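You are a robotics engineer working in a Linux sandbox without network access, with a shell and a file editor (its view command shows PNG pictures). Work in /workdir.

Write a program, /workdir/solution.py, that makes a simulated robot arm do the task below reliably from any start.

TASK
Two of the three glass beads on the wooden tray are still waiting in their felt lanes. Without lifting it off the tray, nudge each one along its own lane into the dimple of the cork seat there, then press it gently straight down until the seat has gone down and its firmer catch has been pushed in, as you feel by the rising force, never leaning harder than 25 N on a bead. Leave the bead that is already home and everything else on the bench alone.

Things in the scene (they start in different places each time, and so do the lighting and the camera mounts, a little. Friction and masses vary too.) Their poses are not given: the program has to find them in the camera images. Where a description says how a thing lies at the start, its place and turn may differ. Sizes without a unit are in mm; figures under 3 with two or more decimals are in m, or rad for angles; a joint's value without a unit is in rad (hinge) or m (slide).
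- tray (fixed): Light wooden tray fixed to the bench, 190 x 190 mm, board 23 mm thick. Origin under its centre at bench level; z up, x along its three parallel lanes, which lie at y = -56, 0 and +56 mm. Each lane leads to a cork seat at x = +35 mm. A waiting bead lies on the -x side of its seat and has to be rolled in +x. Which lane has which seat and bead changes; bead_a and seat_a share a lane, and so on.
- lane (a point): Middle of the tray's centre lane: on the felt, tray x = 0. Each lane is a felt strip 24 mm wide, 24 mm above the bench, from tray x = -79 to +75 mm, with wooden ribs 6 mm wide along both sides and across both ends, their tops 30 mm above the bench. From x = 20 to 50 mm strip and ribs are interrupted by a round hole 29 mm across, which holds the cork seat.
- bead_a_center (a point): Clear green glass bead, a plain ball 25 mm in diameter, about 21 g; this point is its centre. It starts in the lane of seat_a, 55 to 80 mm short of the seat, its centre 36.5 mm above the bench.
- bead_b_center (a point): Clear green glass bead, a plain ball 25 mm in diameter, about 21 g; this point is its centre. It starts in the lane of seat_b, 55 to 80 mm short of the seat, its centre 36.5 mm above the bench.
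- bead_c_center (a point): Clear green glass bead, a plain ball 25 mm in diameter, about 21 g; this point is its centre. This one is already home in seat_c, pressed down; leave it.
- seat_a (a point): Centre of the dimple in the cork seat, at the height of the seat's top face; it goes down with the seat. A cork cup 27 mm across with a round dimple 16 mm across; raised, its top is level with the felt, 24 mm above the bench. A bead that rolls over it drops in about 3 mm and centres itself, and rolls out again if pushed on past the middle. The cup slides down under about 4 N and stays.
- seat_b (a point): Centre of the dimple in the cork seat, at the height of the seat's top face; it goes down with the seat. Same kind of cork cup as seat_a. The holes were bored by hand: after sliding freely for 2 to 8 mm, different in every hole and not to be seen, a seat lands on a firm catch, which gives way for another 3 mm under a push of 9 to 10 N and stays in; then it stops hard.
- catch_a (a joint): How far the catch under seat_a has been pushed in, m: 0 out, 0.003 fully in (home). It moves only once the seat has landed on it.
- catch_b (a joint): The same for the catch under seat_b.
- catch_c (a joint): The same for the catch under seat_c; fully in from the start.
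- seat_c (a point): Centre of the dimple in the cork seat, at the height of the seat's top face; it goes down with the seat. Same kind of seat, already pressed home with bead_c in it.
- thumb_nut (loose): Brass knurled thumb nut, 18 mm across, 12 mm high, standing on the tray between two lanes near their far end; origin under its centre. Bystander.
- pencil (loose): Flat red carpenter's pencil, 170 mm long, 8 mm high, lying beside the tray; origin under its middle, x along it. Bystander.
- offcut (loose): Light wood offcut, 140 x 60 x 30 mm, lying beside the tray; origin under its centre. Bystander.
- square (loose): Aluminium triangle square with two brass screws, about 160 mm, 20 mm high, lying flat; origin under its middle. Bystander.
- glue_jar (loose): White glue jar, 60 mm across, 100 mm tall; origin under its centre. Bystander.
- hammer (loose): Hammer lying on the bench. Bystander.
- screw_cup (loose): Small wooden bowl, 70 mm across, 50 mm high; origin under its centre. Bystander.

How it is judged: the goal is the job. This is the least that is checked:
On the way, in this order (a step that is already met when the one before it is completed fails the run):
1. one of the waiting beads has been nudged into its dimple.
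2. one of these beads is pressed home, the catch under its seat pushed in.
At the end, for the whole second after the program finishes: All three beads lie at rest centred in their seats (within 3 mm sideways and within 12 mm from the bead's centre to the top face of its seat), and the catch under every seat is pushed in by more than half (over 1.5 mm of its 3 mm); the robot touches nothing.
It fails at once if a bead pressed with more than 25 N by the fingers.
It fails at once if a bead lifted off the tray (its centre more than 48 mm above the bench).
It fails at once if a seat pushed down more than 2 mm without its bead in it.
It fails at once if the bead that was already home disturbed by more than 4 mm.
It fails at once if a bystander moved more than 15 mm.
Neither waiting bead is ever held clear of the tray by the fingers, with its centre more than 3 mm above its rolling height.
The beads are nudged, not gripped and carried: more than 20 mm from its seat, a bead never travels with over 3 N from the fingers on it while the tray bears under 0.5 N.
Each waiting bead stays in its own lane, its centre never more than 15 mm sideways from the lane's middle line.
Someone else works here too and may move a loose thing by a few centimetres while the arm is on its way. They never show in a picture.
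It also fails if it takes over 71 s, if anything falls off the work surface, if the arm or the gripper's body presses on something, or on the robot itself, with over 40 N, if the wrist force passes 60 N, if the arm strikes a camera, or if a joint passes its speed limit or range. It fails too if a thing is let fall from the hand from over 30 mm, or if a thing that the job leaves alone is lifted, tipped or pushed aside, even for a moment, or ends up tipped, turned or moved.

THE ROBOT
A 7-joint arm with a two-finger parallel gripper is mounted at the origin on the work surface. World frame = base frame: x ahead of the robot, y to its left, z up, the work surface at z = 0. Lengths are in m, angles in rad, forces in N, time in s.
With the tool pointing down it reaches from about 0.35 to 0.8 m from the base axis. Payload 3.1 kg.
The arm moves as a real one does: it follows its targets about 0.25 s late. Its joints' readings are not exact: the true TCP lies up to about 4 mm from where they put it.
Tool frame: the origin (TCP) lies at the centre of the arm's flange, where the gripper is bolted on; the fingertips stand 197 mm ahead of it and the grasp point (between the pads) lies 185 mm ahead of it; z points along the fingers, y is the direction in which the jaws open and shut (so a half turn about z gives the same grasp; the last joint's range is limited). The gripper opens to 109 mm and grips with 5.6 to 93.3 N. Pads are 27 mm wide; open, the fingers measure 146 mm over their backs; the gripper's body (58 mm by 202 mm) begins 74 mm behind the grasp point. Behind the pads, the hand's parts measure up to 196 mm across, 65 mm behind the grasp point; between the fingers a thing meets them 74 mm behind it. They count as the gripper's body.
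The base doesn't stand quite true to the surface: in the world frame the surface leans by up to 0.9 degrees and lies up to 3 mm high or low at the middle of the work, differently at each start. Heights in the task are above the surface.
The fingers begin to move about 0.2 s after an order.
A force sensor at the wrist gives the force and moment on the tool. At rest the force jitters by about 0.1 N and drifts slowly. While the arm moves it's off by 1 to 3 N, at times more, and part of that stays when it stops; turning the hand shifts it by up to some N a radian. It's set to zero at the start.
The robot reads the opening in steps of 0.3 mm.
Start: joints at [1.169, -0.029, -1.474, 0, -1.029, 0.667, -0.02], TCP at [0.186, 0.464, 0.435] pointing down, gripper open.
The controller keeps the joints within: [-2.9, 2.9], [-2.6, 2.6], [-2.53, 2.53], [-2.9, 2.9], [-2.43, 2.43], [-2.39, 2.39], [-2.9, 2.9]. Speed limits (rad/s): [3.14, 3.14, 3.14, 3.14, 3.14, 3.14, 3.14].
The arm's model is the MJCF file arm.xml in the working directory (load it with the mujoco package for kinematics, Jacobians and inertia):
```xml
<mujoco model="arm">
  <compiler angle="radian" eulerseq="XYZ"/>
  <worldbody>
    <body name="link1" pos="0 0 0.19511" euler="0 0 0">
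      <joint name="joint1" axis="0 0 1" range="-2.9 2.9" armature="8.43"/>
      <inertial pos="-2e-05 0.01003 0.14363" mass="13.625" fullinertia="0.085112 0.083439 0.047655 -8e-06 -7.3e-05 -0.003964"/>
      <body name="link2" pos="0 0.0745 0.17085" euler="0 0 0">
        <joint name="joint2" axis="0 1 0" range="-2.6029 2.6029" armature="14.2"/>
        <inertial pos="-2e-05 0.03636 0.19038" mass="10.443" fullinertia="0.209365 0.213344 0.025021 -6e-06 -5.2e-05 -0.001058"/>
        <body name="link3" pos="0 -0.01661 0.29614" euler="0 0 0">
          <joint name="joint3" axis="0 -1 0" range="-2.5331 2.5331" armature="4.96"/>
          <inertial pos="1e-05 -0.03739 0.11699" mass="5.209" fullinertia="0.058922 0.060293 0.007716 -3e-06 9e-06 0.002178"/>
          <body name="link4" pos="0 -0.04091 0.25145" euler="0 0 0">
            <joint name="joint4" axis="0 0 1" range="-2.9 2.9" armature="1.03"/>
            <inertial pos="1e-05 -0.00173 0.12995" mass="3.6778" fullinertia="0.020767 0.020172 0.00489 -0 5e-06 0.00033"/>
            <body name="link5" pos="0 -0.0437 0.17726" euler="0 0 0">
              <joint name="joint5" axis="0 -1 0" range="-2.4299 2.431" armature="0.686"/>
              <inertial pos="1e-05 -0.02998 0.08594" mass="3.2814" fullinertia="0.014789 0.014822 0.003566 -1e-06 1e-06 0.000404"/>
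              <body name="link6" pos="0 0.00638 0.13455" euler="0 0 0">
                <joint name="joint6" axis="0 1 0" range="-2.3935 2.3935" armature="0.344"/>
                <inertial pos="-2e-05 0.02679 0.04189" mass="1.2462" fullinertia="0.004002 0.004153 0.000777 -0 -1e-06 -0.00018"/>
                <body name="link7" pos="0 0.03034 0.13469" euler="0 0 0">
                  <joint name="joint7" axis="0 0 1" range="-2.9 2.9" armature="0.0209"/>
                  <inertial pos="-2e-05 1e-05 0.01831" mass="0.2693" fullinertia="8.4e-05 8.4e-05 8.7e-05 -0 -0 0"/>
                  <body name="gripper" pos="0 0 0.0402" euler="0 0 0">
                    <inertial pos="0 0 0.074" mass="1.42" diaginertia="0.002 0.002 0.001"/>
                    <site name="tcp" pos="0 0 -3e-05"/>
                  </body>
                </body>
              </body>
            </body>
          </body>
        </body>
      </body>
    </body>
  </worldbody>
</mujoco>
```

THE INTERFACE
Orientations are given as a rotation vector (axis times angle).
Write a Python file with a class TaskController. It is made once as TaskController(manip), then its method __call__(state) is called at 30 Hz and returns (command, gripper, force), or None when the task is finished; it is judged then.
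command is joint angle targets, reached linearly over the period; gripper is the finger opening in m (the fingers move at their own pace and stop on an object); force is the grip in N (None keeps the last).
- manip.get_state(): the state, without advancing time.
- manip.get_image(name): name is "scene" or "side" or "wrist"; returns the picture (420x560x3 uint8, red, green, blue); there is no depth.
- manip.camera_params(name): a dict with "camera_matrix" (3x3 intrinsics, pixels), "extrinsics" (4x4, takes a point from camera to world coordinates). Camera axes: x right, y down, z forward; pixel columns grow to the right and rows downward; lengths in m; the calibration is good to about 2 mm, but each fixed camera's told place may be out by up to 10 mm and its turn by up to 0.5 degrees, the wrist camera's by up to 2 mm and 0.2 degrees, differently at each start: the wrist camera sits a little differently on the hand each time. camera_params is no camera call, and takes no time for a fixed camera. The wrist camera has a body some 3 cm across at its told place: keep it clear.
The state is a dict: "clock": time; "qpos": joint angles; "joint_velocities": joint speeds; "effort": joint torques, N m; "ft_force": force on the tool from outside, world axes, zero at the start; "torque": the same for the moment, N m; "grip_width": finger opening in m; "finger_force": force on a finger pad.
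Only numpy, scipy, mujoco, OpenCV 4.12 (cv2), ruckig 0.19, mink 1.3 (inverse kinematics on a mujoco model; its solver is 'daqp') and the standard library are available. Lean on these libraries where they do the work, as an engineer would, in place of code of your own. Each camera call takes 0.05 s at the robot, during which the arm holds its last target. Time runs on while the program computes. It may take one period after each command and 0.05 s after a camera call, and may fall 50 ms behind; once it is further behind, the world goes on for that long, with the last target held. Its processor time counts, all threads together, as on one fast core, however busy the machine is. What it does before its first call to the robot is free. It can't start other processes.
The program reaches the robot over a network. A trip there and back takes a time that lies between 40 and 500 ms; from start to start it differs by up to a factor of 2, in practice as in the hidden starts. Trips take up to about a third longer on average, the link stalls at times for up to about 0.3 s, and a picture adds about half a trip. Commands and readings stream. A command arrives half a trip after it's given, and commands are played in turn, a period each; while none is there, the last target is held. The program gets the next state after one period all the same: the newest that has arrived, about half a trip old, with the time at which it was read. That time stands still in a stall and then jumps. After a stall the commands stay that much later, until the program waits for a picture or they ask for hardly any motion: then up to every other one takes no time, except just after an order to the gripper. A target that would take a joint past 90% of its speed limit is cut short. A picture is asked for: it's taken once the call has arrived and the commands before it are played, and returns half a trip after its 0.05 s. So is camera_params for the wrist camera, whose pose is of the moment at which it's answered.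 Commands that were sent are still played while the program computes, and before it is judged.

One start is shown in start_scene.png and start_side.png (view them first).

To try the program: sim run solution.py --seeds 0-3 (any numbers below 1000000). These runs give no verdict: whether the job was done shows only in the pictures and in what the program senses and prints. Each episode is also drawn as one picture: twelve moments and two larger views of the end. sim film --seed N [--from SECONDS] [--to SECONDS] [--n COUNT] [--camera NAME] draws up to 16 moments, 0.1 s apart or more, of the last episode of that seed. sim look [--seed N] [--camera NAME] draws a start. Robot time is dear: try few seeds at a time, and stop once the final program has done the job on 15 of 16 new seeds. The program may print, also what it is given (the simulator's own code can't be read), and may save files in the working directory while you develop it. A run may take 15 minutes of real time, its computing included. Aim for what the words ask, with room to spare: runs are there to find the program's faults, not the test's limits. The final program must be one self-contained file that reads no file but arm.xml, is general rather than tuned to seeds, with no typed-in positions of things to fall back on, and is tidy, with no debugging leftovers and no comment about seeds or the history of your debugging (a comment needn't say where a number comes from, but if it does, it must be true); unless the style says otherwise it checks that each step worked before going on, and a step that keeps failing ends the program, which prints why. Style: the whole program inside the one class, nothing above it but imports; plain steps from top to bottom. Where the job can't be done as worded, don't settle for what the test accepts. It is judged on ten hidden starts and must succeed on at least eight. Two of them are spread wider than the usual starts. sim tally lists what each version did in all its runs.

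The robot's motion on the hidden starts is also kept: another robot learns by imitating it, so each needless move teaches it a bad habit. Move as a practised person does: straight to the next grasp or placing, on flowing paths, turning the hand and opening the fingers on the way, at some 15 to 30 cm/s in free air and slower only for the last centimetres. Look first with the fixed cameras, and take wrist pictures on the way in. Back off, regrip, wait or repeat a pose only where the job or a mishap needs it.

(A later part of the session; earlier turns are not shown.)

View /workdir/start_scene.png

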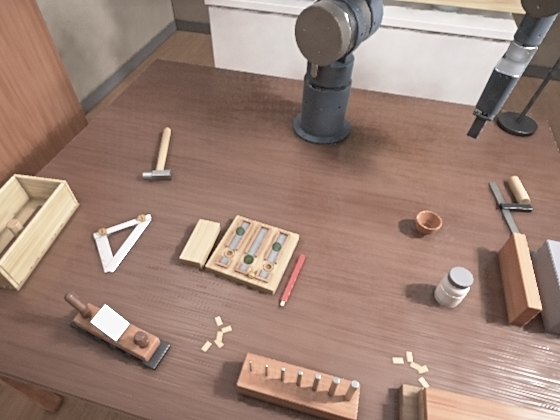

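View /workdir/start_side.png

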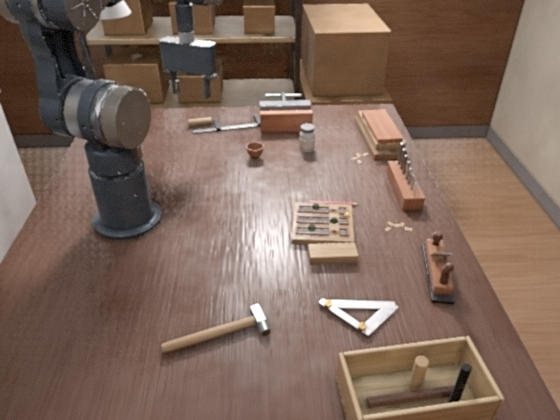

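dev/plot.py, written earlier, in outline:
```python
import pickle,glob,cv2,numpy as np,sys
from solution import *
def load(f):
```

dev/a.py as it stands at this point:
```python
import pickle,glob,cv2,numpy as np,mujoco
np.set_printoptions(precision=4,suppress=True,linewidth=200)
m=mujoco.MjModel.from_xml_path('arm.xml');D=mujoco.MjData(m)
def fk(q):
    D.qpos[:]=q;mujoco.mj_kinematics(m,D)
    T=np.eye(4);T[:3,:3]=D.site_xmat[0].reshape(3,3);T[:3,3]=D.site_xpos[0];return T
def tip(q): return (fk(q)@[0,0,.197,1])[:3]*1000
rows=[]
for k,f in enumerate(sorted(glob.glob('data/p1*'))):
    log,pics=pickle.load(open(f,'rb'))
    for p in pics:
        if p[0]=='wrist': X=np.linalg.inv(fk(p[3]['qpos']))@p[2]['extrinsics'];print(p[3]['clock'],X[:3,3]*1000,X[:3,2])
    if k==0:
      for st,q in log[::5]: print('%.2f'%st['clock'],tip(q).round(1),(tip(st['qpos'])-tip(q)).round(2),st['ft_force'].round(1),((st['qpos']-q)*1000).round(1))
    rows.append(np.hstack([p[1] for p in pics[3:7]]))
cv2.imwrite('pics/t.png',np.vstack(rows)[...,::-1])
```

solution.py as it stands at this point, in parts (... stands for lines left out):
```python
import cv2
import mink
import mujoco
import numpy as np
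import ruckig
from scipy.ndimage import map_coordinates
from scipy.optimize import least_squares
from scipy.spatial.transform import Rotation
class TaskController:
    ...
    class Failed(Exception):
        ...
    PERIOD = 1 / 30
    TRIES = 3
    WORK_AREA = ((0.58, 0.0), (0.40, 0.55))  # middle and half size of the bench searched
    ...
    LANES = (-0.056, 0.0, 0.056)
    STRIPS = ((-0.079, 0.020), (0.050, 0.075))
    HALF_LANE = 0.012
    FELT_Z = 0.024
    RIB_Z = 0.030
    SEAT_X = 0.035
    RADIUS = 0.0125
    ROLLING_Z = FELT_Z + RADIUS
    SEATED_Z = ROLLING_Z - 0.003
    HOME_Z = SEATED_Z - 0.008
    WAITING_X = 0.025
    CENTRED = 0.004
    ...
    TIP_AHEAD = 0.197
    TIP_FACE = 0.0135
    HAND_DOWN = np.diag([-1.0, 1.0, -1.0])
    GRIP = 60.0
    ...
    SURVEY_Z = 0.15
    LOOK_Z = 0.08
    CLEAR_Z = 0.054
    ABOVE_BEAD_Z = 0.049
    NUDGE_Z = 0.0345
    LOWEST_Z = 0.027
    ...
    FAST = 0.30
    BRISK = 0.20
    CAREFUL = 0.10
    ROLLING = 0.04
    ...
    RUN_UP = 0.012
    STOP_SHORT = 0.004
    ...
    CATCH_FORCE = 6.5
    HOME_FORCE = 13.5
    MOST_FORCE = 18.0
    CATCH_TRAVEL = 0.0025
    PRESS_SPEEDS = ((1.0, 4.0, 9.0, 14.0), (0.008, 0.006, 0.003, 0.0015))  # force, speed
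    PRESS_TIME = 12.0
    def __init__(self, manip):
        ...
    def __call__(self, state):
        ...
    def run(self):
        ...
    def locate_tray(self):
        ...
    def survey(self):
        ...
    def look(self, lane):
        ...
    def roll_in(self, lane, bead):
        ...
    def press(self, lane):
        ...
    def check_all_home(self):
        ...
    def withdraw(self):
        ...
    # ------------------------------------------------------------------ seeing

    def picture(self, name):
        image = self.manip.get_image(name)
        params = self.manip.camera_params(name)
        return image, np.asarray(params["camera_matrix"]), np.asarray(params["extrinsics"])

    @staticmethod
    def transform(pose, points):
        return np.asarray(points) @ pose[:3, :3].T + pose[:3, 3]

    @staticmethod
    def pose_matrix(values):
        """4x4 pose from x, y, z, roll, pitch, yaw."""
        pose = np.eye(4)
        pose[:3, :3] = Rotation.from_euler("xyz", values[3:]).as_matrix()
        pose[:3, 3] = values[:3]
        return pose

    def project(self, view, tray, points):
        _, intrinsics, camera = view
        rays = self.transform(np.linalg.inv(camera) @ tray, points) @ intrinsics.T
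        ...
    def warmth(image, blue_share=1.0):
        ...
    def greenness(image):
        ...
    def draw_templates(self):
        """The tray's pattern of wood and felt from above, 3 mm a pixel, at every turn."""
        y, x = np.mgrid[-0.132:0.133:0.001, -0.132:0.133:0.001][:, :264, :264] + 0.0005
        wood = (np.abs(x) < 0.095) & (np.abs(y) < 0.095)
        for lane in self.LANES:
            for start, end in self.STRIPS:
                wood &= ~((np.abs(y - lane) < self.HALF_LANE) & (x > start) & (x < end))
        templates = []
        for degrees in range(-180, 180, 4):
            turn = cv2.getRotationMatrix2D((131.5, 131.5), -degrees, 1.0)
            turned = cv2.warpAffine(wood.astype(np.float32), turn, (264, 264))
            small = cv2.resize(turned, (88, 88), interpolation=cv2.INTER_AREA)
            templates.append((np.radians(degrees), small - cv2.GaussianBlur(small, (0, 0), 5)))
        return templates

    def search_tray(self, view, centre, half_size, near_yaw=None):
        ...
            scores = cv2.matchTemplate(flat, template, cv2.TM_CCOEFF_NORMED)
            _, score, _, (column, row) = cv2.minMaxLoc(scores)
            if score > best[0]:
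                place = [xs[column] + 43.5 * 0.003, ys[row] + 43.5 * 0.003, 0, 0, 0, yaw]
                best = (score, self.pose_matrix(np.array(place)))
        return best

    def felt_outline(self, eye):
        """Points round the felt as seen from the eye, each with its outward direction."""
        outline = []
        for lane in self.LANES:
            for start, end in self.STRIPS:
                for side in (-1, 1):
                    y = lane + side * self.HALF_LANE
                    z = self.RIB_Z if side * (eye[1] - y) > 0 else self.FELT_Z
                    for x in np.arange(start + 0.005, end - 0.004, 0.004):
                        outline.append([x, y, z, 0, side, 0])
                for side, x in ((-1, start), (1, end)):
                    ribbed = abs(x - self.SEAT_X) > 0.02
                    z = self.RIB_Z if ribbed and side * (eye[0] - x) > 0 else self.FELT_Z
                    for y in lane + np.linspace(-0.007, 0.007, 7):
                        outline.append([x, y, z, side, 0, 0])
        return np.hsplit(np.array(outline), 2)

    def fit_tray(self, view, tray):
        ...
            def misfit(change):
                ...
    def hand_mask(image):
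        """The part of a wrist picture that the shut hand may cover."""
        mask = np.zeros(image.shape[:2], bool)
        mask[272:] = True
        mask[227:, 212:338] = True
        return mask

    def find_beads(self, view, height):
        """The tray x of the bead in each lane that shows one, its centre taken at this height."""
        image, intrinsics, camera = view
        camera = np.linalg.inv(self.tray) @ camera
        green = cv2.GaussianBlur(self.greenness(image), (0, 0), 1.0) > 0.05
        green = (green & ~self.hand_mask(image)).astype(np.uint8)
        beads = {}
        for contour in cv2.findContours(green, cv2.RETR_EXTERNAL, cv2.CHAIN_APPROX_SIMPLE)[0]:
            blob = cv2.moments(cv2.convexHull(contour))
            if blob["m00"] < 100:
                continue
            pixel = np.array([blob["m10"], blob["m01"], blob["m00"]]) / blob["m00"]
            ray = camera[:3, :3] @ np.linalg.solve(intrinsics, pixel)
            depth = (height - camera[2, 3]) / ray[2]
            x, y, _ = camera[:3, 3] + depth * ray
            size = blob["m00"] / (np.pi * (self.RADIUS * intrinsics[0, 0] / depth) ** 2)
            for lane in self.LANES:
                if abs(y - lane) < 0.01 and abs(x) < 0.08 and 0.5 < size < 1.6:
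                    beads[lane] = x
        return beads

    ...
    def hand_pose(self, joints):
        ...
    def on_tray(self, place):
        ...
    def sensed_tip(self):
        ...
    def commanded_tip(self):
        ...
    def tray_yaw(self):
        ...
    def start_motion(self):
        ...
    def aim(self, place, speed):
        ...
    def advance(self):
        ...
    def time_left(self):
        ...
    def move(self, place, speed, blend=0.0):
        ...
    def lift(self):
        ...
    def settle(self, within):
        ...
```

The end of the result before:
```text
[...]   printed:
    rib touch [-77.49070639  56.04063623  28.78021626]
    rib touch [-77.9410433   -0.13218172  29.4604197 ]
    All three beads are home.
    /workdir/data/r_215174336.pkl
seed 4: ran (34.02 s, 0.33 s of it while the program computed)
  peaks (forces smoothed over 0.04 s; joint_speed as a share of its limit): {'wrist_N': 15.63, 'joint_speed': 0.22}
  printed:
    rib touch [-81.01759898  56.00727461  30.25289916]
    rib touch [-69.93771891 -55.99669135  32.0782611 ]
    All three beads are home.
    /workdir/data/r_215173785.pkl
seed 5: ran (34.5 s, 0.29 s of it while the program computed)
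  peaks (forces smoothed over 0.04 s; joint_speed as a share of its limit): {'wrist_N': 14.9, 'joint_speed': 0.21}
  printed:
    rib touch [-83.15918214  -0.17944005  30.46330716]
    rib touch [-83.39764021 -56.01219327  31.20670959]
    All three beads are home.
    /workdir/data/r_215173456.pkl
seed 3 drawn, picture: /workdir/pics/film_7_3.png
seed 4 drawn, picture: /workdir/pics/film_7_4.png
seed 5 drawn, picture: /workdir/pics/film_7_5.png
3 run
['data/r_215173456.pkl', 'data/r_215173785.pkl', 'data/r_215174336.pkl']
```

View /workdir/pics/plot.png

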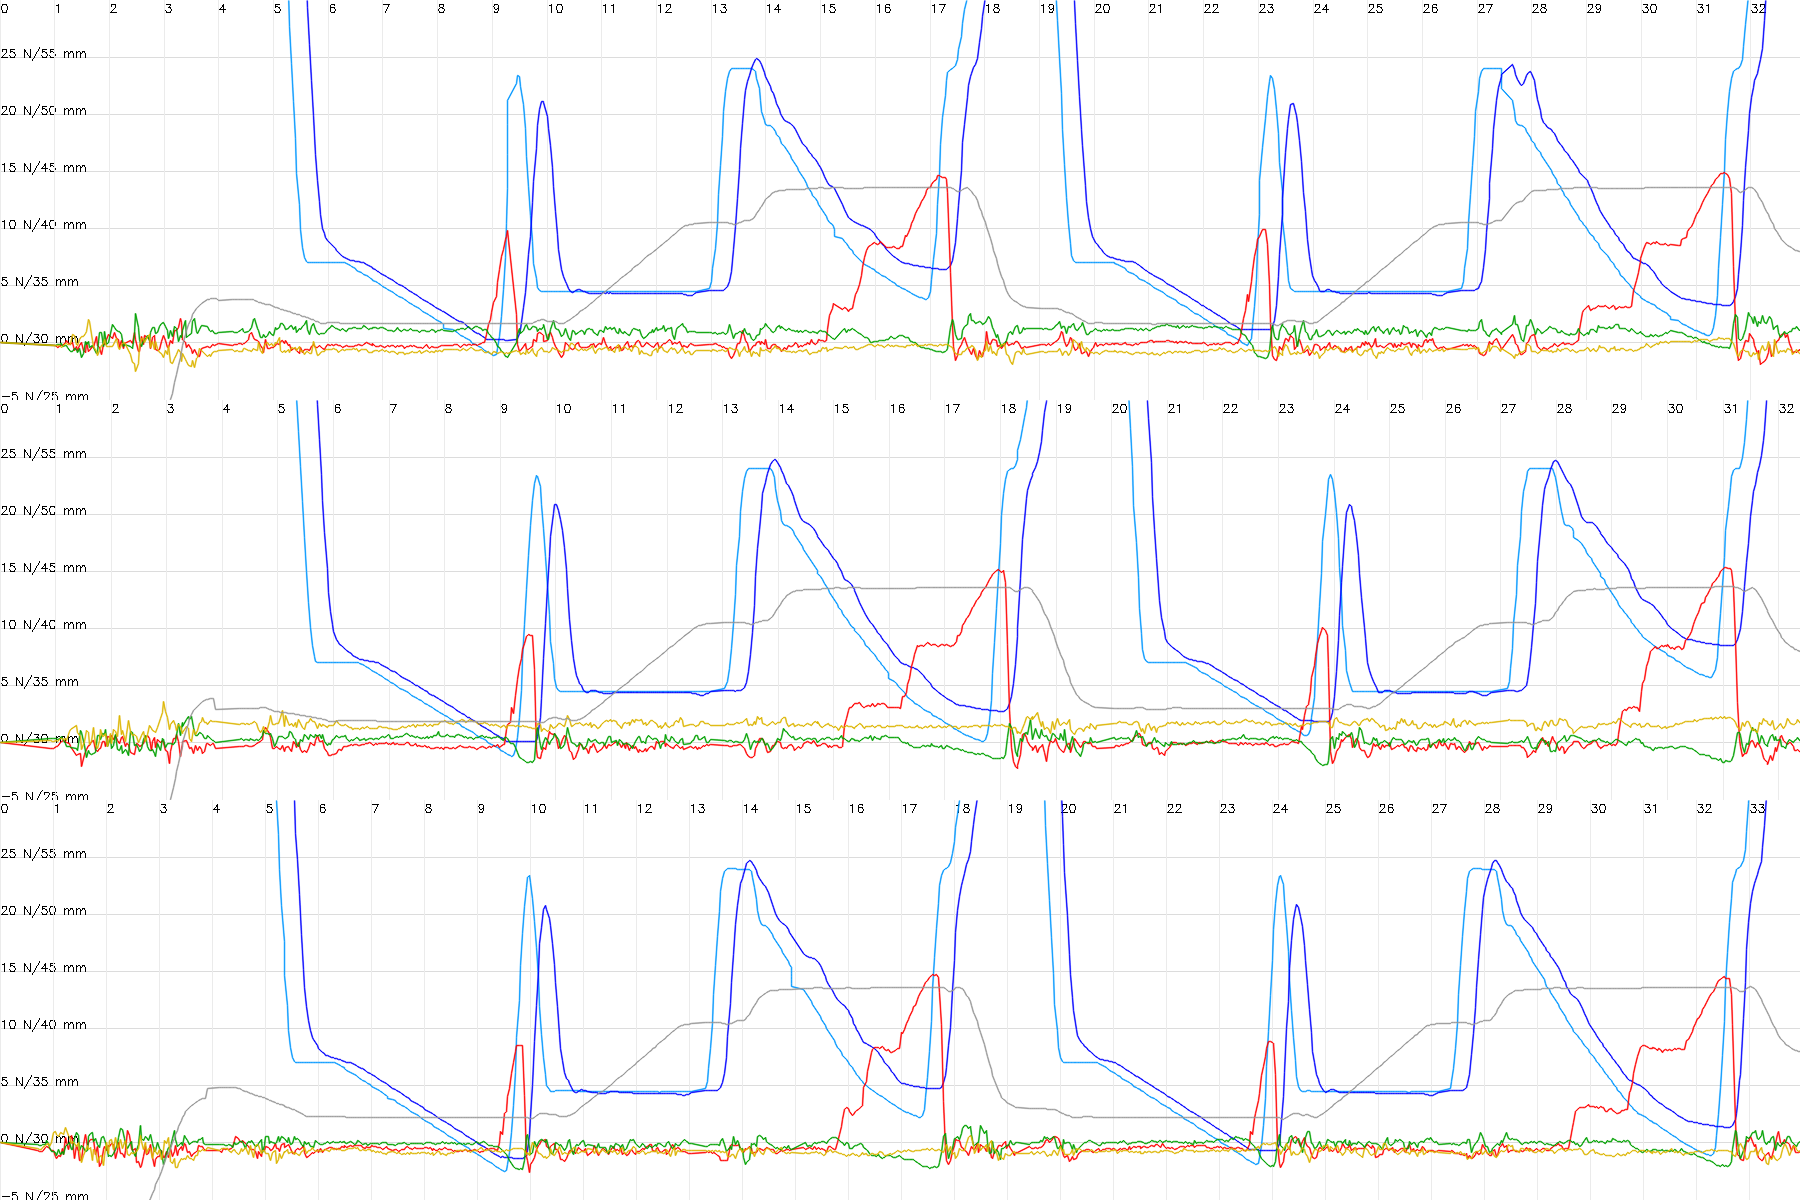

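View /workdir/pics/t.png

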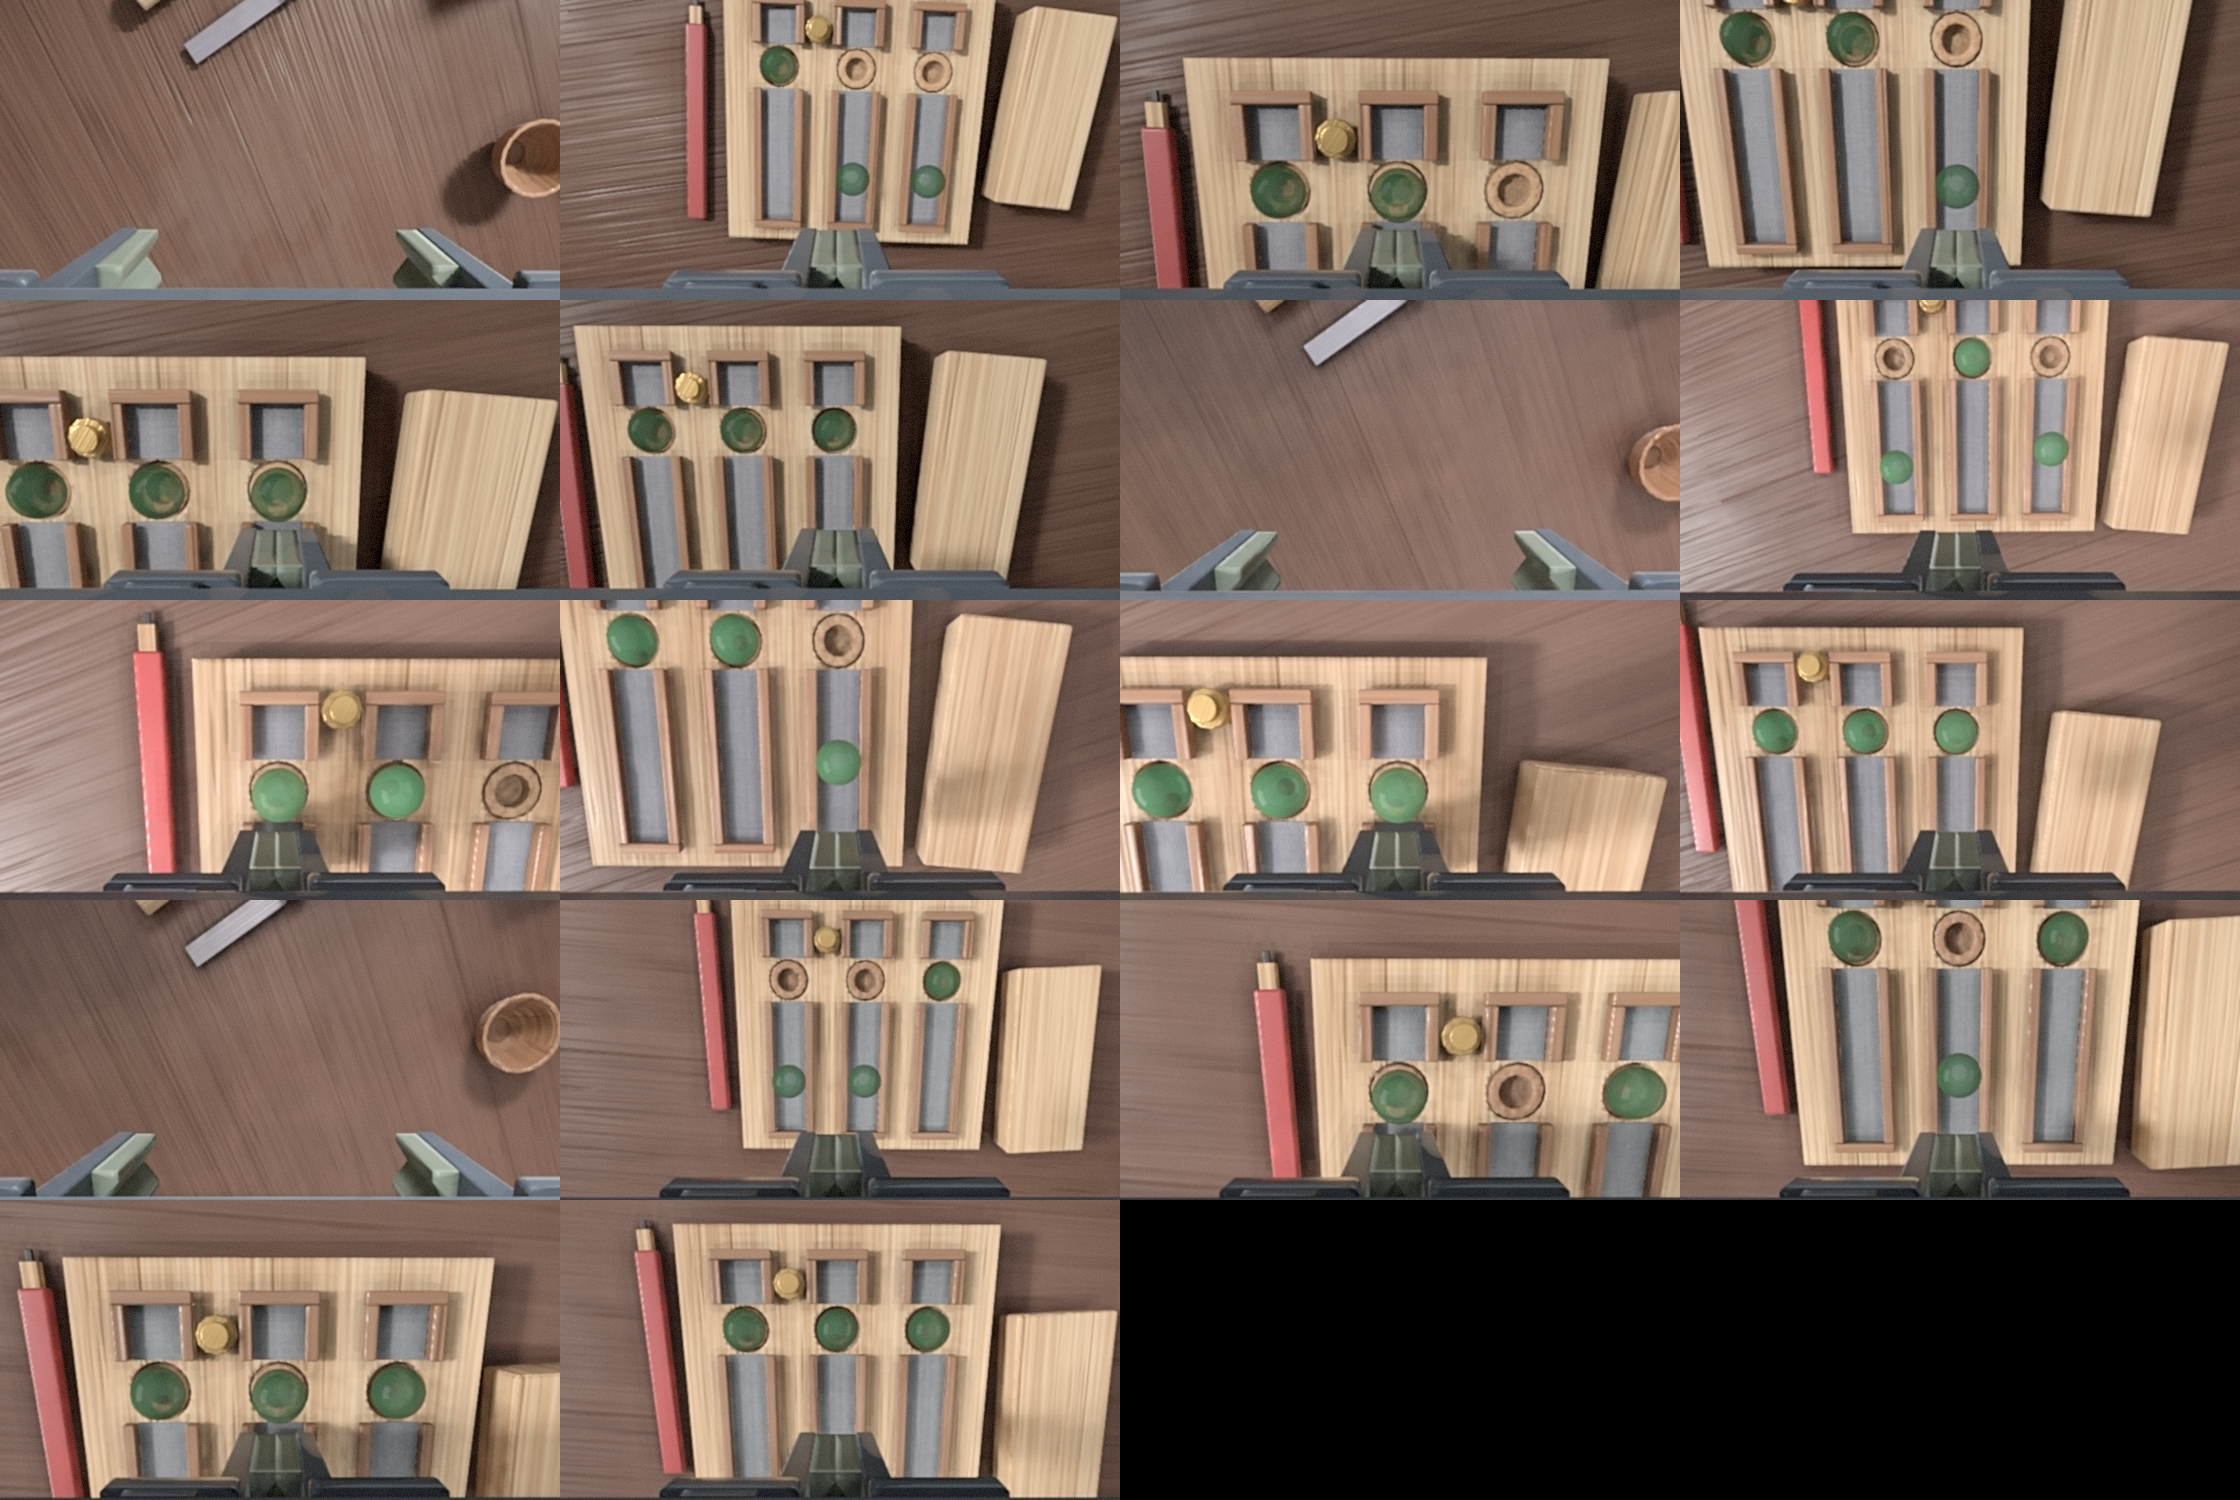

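```bash
cd /workdir; cat > dev/c.py <<'E'
from plot import *
import os
def S(T): return None if T is None else np.r_[T[:3,3]*1000,Rotation.from_matrix(T[:3,:3]).as_euler('xyz',degrees=True)]
touch={'215174336':[[-77.5,56,28.78],[-78,0,29.46]],'215173785':[[-81,56,30.25],[-70,-56,32.08]],'215173456':[[-83,0,30.46],[-83,-56,31.2]]}
out=[]
for k,tt in touch.items():
    log,pics=pickle.load(open(f'data/r_{k}.pkl','rb'));T=log[-1][2]
    W=c.transform(T,np.array(tt)/1000);print(k,pics[0][1][1].ravel()[[0,2,5]])
    for n,v,i,_ in pics[1:]:
        if n!='wrist':
            sc,T2=c.search_tray(v,*c.WORK_AREA);print(n,round(sc,2),S(T2));continue
        T2=c.fit_tray(v,T);c.tray=T
        print(S(T2),None if T2 is None else c.transform(np.linalg.inv(T2),W)[:,2]*1000,{l:round(x*1000,1) for l,x in c.find_beads(v,c.SEATED_Z).items()})
    g=[np.clip(c.greenness(p[1][0][:300])*1200+60,0,255).astype(np.uint8) for p in pics[3:7]]
    g=[np.dstack([a,a,np.where(a>120,255,a)]) for a in g]
    out.append(np.hstack(g))
cv2.imwrite('pics/t.png',np.vstack(out))
E
python dev/c.py | sed 's/np.float64//g'
```

View /workdir/pics/t.png

```text
215174336 [402.18 277.4  205.52]
scene 0.63 [ 580.5 -137.5    0.     0.     0.     4. ]
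side 0.6 [ 577.5 -149.5    0.     0.     0.     4. ]
[ 574.92 -136.3    -2.54    0.86   -1.15    3.65] [28.78 29.46] {0.0: (-37.7), 0.056: (-38.1), -0.056: (34.7)}
[ 573.79 -136.85   -3.24    0.28   -0.53    3.65] [29.2  29.31] {0.056: (34.0), -0.056: (35.8)}
[ 573.6  -136.78   -1.97    1.17   -0.7     3.65] [27.28 28.26] {0.0: (-38.4), -0.056: (33.5), 0.056: (33.9)}
None None {0.0: (34.3), 0.056: (36.0), -0.056: (36.2)}
[ 574.58 -136.08   -1.97    1.24   -0.43    3.63] [26.87 27.91] {-0.056: (35.2), 0.0: (35.5), 0.056: (35.3)}
215173785 [402.18 277.4  205.52]
scene 0.62 [574.5 -35.5   0.    0.    0.  -20. ]
side 0.53 [583.5 -23.5   0.    0.    0.  -20. ]
[586.49 -29.19  -0.5    0.6    0.36 -19.2 ] [30.25 32.08] {0.056: (-41.4), -0.056: (-29.7), 0.0: (34.2)}
None None {0.056: (34.7), 0.0: (36.5)}
[585.82 -29.53  -0.26  -0.64   0.69 -19.06] [30.76 30.24] {-0.056: (-30.3), 0.056: (33.3), 0.0: (33.7)}
None None {-0.056: (34.8), 0.0: (36.8), 0.056: (37.3)}
[587.11 -28.75  -0.61   0.34   0.23 -19.23] [30.79 32.1 ] {-0.056: (35.5), 0.0: (35.6), 0.056: (35.8)}
215173456 [402.18 277.4  205.52]
scene 0.62 [616.5  12.5   0.    0.    0.   -8. ]
side 0.43 [616.5  30.5   0.    0.    0.   80. ]
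[619.56  21.41  -1.7    1.64  -0.1  -10.1 ] [30.46 31.2 ] {-0.056: (-43.7), 0.0: (-43.7), 0.056: (34.6)}
[619.1   21.64  -1.66   1.65   0.51 -10.05] [29.56 30.31] {0.0: (34.7), 0.056: (36.7)}
[619.15  21.1   -1.57   0.87  -0.59 -10.12] [31.03 31.02] {-0.056: (-44.0), 0.056: (33.8), 0.0: (34.8)}
None None {-0.056: (34.9), 0.0: (36.5), 0.056: (37.2)}
[619.54  21.84  -1.21   1.42   0.6   -9.96] [28.96 29.49] {0.0: (36.0), 0.056: (35.9), -0.056: (36.4)}
```

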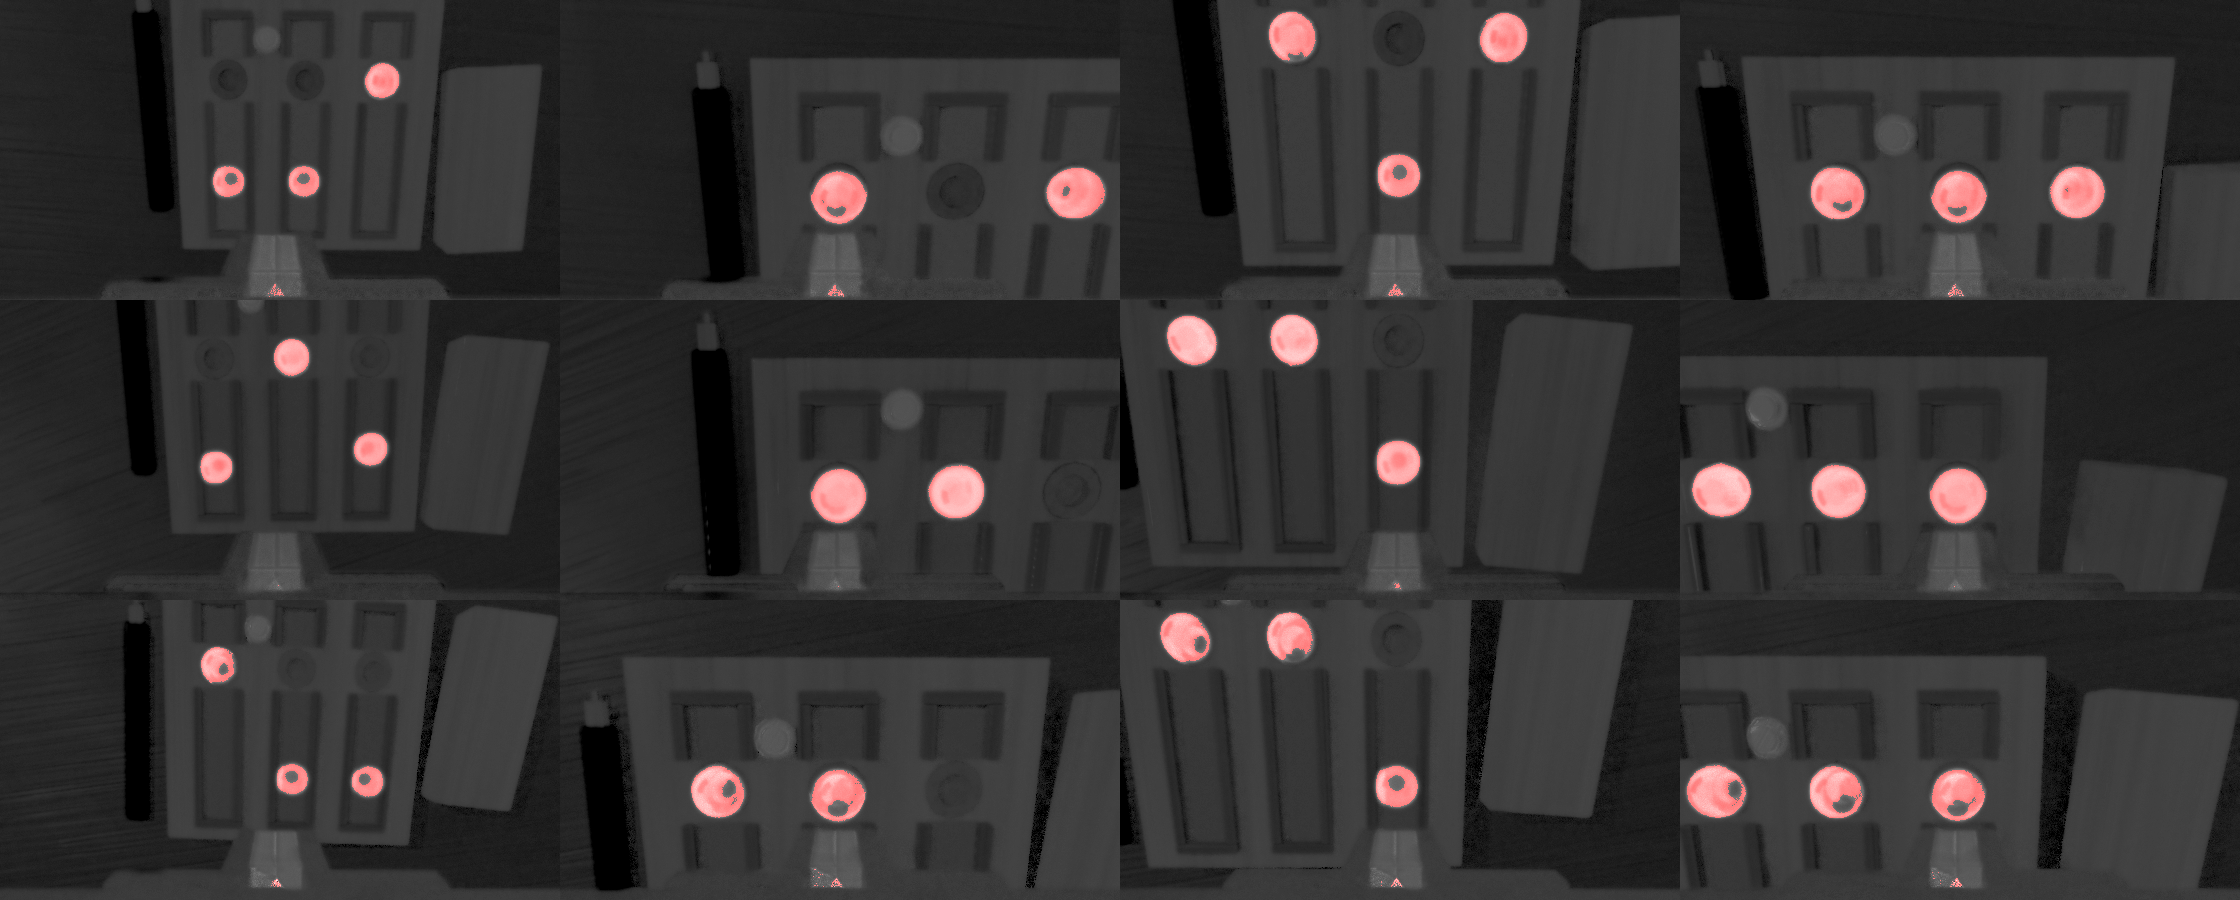

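```bash
cd /workdir; cat > dev/d.py <<'E'
from plot import *
out=[]
for k in ['215174336','215173785','215173456']:
    log,pics=pickle.load(open(f'data/r_{k}.pkl','rb'));T=log[-1][2]
    v=pics[3][1];im=cv2.resize(v[0][:260,140:470],None,fx=3,fy=3,interpolation=cv2.INTER_CUBIC)
    w=cv2.resize(np.clip(c.warmth(v[0])*2+60,0,255).astype(np.uint8)[:260,140:470],None,fx=3,fy=3,interpolation=cv2.INTER_CUBIC);w=np.dstack([w]*3)
    P,_=c.felt_outline(c.transform(np.linalg.inv(T),v[2][:3,3]))
    u=np.linspace(-.095,.095,30);B=np.vstack([np.c_[u,u*0+s,u*0+.023] for s in(-.095,.095)]);B=np.vstack([B,B[:,[1,0,2]]])
    for e in c.project(v,T,np.vstack([P,B])):
        for a in (im,w): cv2.circle(a,(int(round((e[0]-140)*3+1)),int(round(e[1]*3+1))),1,(255,0,0),-1)
    out.append(np.hstack([im,w]))
cv2.imwrite('pics/t.png',np.vstack(out[1:])[...,::-1])
E
python dev/d.py
```

View /workdir/pics/t.png

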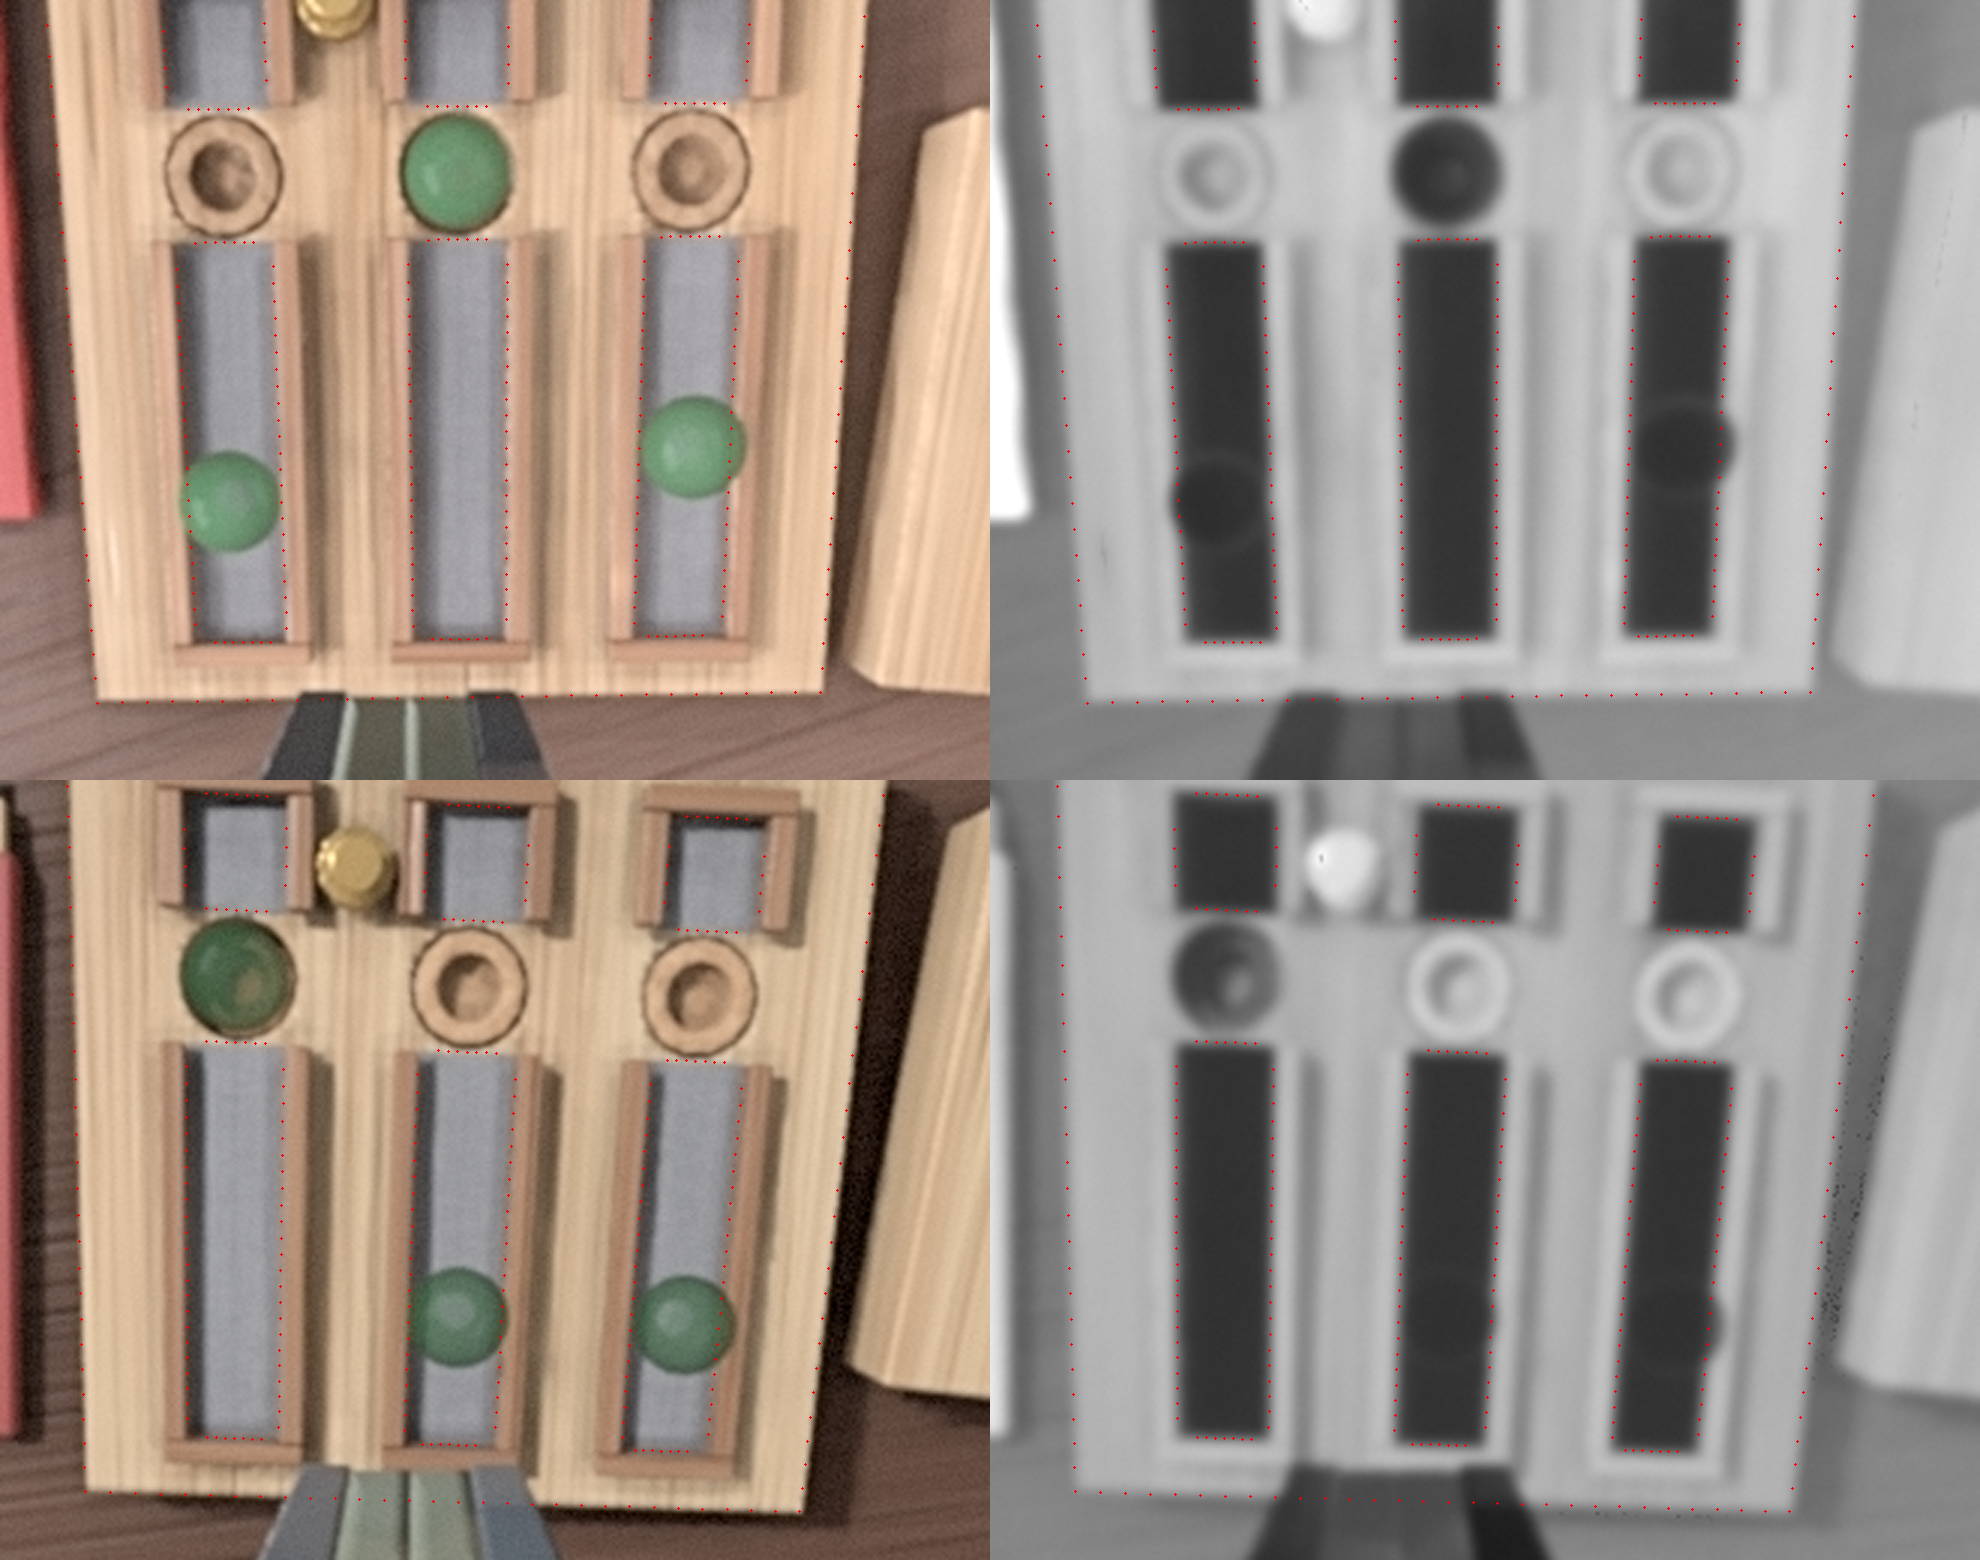

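```bash
cd /workdir; python - <<'E'
s=open('solution.py').read()
a=s.index('    def felt_outline');b=s.index('    @staticmethod\n    def hand_mask')
s=s[:a]+'''    def tray_edges(self, eye):
        """Points on the edges seen from the eye, their outward directions and their kinds.

        Kind 0 is an edge of the felt, at a rib's foot or hidden by its top; kind 1 is the board's.
        """
        edges = []
        for side in (-1, 1):
            for lane in self.LANES:
                for start, end in self.STRIPS:
                    y = lane + side * self.HALF_LANE
                    z = self.RIB_Z if side * (eye[1] - y) > 0 else self.FELT_Z
                    for x in np.arange(start + 0.005, end - 0.004, 0.004):
                        edges.append([x, y, z, 0, side, 0, 0])
                    x = end if side > 0 else start
                    ribbed = abs(x - self.SEAT_X) > 0.02
                    z = self.RIB_Z if ribbed and side * (eye[0] - x) > 0 else self.FELT_Z
                    for y in lane + np.linspace(-0.007, 0.007, 7):
                        edges.append([x, y, z, side, 0, 0, 0])
            for along in np.linspace(-0.09, 0.09, 60):
                edges.append([along, side * self.HALF_BOARD, self.BOARD_Z, 0, side, 0, 1])
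                edges.append([side * self.HALF_BOARD, along, self.BOARD_Z, side, 0, 0, 1])
        edges = np.array(edges)
        return edges[:, :3], edges[:, 3:6], edges[:, 6].astype(int)

    def fit_tray(self, view, tray):
        """Refine the tray's pose on its edges in a wrist picture; None if they do not fit."""
        image, _, camera = view
        darkness = -cv2.cvtColor(image, cv2.COLOR_RGB2GRAY).astype(np.float32)
        layers = [cv2.GaussianBlur(layer, (0, 0), 0.8) for layer in (self.warmth(image), darkness)]
        hidden = (self.bead_mask(image) | self.hand_mask(image)).astype(np.uint8)
        hidden = cv2.dilate(hidden, np.ones((7, 7), np.uint8))
        for span in (9, 4, 3):
            eye = self.transform(np.linalg.inv(tray), camera[:3, 3])
            points, outward, kinds = self.tray_edges(eye)
            pixels = self.project(view, tray, points)
            along = self.project(view, tray, points + 0.001 * np.cross(outward, [0, 0, 1])) - pixels
            normals = along[:, ::-1] * [1, -1] / np.linalg.norm(along, axis=1, keepdims=True)

            # Across each edge, find where its layer rises most steeply.
            offsets = np.arange(-span, span + 0.1, 0.25)
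            probes = (pixels[:, None] + offsets[:, None] * normals[:, None]).T[::-1]
            profiles = np.choose(kinds, [map_coordinates(one, probes, order=1) for one in layers])
            rise = np.gradient(profiles, 0.25, axis=0)
            weights = np.maximum(rise - 0.5 * rise.max(0), 0) + 1e-9
            found = pixels + (offsets @ weights / weights.sum(0))[:, None] * normals
            seen = ~map_coordinates(hidden, probes, order=0, cval=1).any(0) & (rise.max(0) > 3)
            if np.sum(seen & (kinds == 0)) < 80:
                return None

            # Blur shifts each kind of edge a little, and the bench is nearly level.
            def misfit(change):
                pose, blur = tray @ self.pose_matrix(change[:6]), change[6:]
                gaps = ((self.project(view, pose, points) - found) * normals).sum(1) + blur[kinds]
                return np.r_[gaps[seen], 2 * blur, pose[:2, 2] / 0.01]

            fit = least_squares(misfit, np.zeros(8), loss="soft_l1", f_scale=0.4,
                                x_scale="jac", max_nfev=12)
            tray = tray @ self.pose_matrix(fit.x[:6])
        self.q=(seen.sum(),np.percentile(np.abs(fit.fun),[50,80,90]),fit.x[6:])
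        return tray if np.percentile(np.abs(fit.fun), 80) < 1.0 else None

'''+s[b:]
s=s.replace('''    @staticmethod
    def greenness(image):
        red, green, blue = np.moveaxis(image.astype(np.float32), -1, 0)
        return (green - (red + blue) / 2) / (red + green + blue + 30)
''','''    @staticmethod
    def bead_mask(image):
        """The green of the beads, however bright the light."""
        red, green, blue = cv2.split(cv2.GaussianBlur(image.astype(np.float32), (0, 0), 1.0))
        return (green - (red + blue) / 2) / (red + green + blue + 30) > 0.045
''').replace('''        green = cv2.GaussianBlur(self.greenness(image), (0, 0), 1.0) > 0.05
        green = (green & ~self.hand_mask(image)).astype(np.uint8)
''','''        green = (self.bead_mask(image) & ~self.hand_mask(image)).astype(np.uint8)
''').replace('''    LANES = (''','''    HALF_BOARD = 0.095
    BOARD_Z = 0.023
    LANES = (''').replace("(np.abs(x) < 0.095) & (np.abs(y) < 0.095)","np.maximum(np.abs(x), np.abs(y)) < self.HALF_BOARD").replace("mask[272:]","mask[262:]").replace("mask[227:, 212:338]","mask[224:, 212:342]")
open('solution.py','w').write(s)
E
sed -i '/greenness/,$d' dev/c.py; sed -i 's/print(S(T2),None/print(S(T2),c.q,None/' dev/c.py; python dev/c.py | sed 's/np.float64//g;s/np.int64//g;s/array//g'
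```

```text
215174336 [402.18 277.4  205.52]
scene 0.63 [ 580.5 -137.5    0.     0.     0.     4. ]
side 0.6 [ 577.5 -149.5    0.     0.     0.     4. ]
[ 574.97 -136.56   -2.82    0.24   -0.98    3.64] ((330), ([0.16, 0.33, 0.48]), ([0.09, 0.35])) [29.44 29.51] {0.0: (-37.6), 0.056: (-38.1), -0.056: (34.6)}
None ((330), ([0.16, 0.33, 0.48]), ([0.09, 0.35])) None {0.056: (34.0), -0.056: (35.8)}
[ 573.71 -137.08   -1.88    0.25   -1.      3.65] ((263), ([0.21, 0.51, 0.6 ]), ([0.2 , 0.18])) [28.5  28.57] {0.0: (-38.5), -0.056: (33.5), 0.056: (33.8)}
None ((263), ([0.21, 0.51, 0.6 ]), ([0.2 , 0.18])) None {0.0: (34.3), -0.056: (36.2), 0.056: (36.1)}
[ 574.41 -136.39   -1.43    0.17   -0.72    3.59] ((275), ([0.17, 0.4 , 0.56]), ([0.13, 0.07])) [27.76 27.76] {-0.056: (35.3), 0.056: (35.3), 0.0: (35.6)}
215173785 [402.18 277.4  205.52]
scene 0.62 [574.5 -35.5   0.    0.    0.  -20. ]
side 0.53 [583.5 -23.5   0.    0.    0.  -20. ]
[586.46 -29.52  -0.65  -0.22   0.53 -19.22] ((319), ([0.19, 0.35, 0.45]), ([0.04, 0.02])) [30.95 31.21] {0.056: (-41.4), -0.056: (-29.8), 0.0: (34.1)}
None ((319), ([0.19, 0.35, 0.45]), ([0.04, 0.02])) None {0.056: (34.7), 0.0: (36.6)}
[585.94 -29.46  -0.27  -0.31   0.52 -19.12] ((236), ([0.17, 0.38, 0.43]), ([0.35, 0.55])) [30.69 30.77] {-0.056: (-30.3), 0.056: (33.3), 0.0: (33.6)}
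None ((236), ([0.17, 0.38, 0.43]), ([0.35, 0.55])) None {-0.056: (34.7), 0.0: (36.8), 0.056: (37.3)}
[586.61 -29.     0.26  -0.14   0.33 -19.21] ((263), ([0.12, 0.27, 0.47]), ([0.37, 0.25])) [30.25 30.62] {-0.056: (35.5), 0.0: (35.6), 0.056: (35.7)}
215173456 [402.18 277.4  205.52]
scene 0.62 [616.5  12.5   0.    0.    0.   -8. ]
side 0.43 [616.5  30.5   0.    0.    0.   80. ]
[619.48  21.05  -1.97   0.73   0.18 -10.1 ] ((332), ([0.16, 0.39, 0.51]), ([0.2, 0.1])) [30.32 30.17] {-0.056: (-43.7), 0.0: (-43.7), 0.056: (34.5)}
None ((332), ([0.16, 0.39, 0.51]), ([0.2, 0.1])) None {0.0: (34.8), 0.056: (36.8)}
[619.01  20.98  -1.79   0.55  -0.1  -10.04] ((234), ([0.15, 0.51, 0.74]), ([0.56, 0.78])) [30.55 30.23] {-0.056: (-44.0), 0.0: (34.6), 0.056: (33.7)}
None ((234), ([0.15, 0.51, 0.74]), ([0.56, 0.78])) None {-0.056: (34.9), 0.0: (36.6), 0.056: (37.2)}
[619.45  21.28  -0.49   0.42   0.11 -10.1 ] ((284), ([0.15, 0.43, 0.63]), ([0.65, 0.04])) [28.95 28.5 ] {0.0: (36.0), 0.056: (35.9), -0.056: (36.4)}
```

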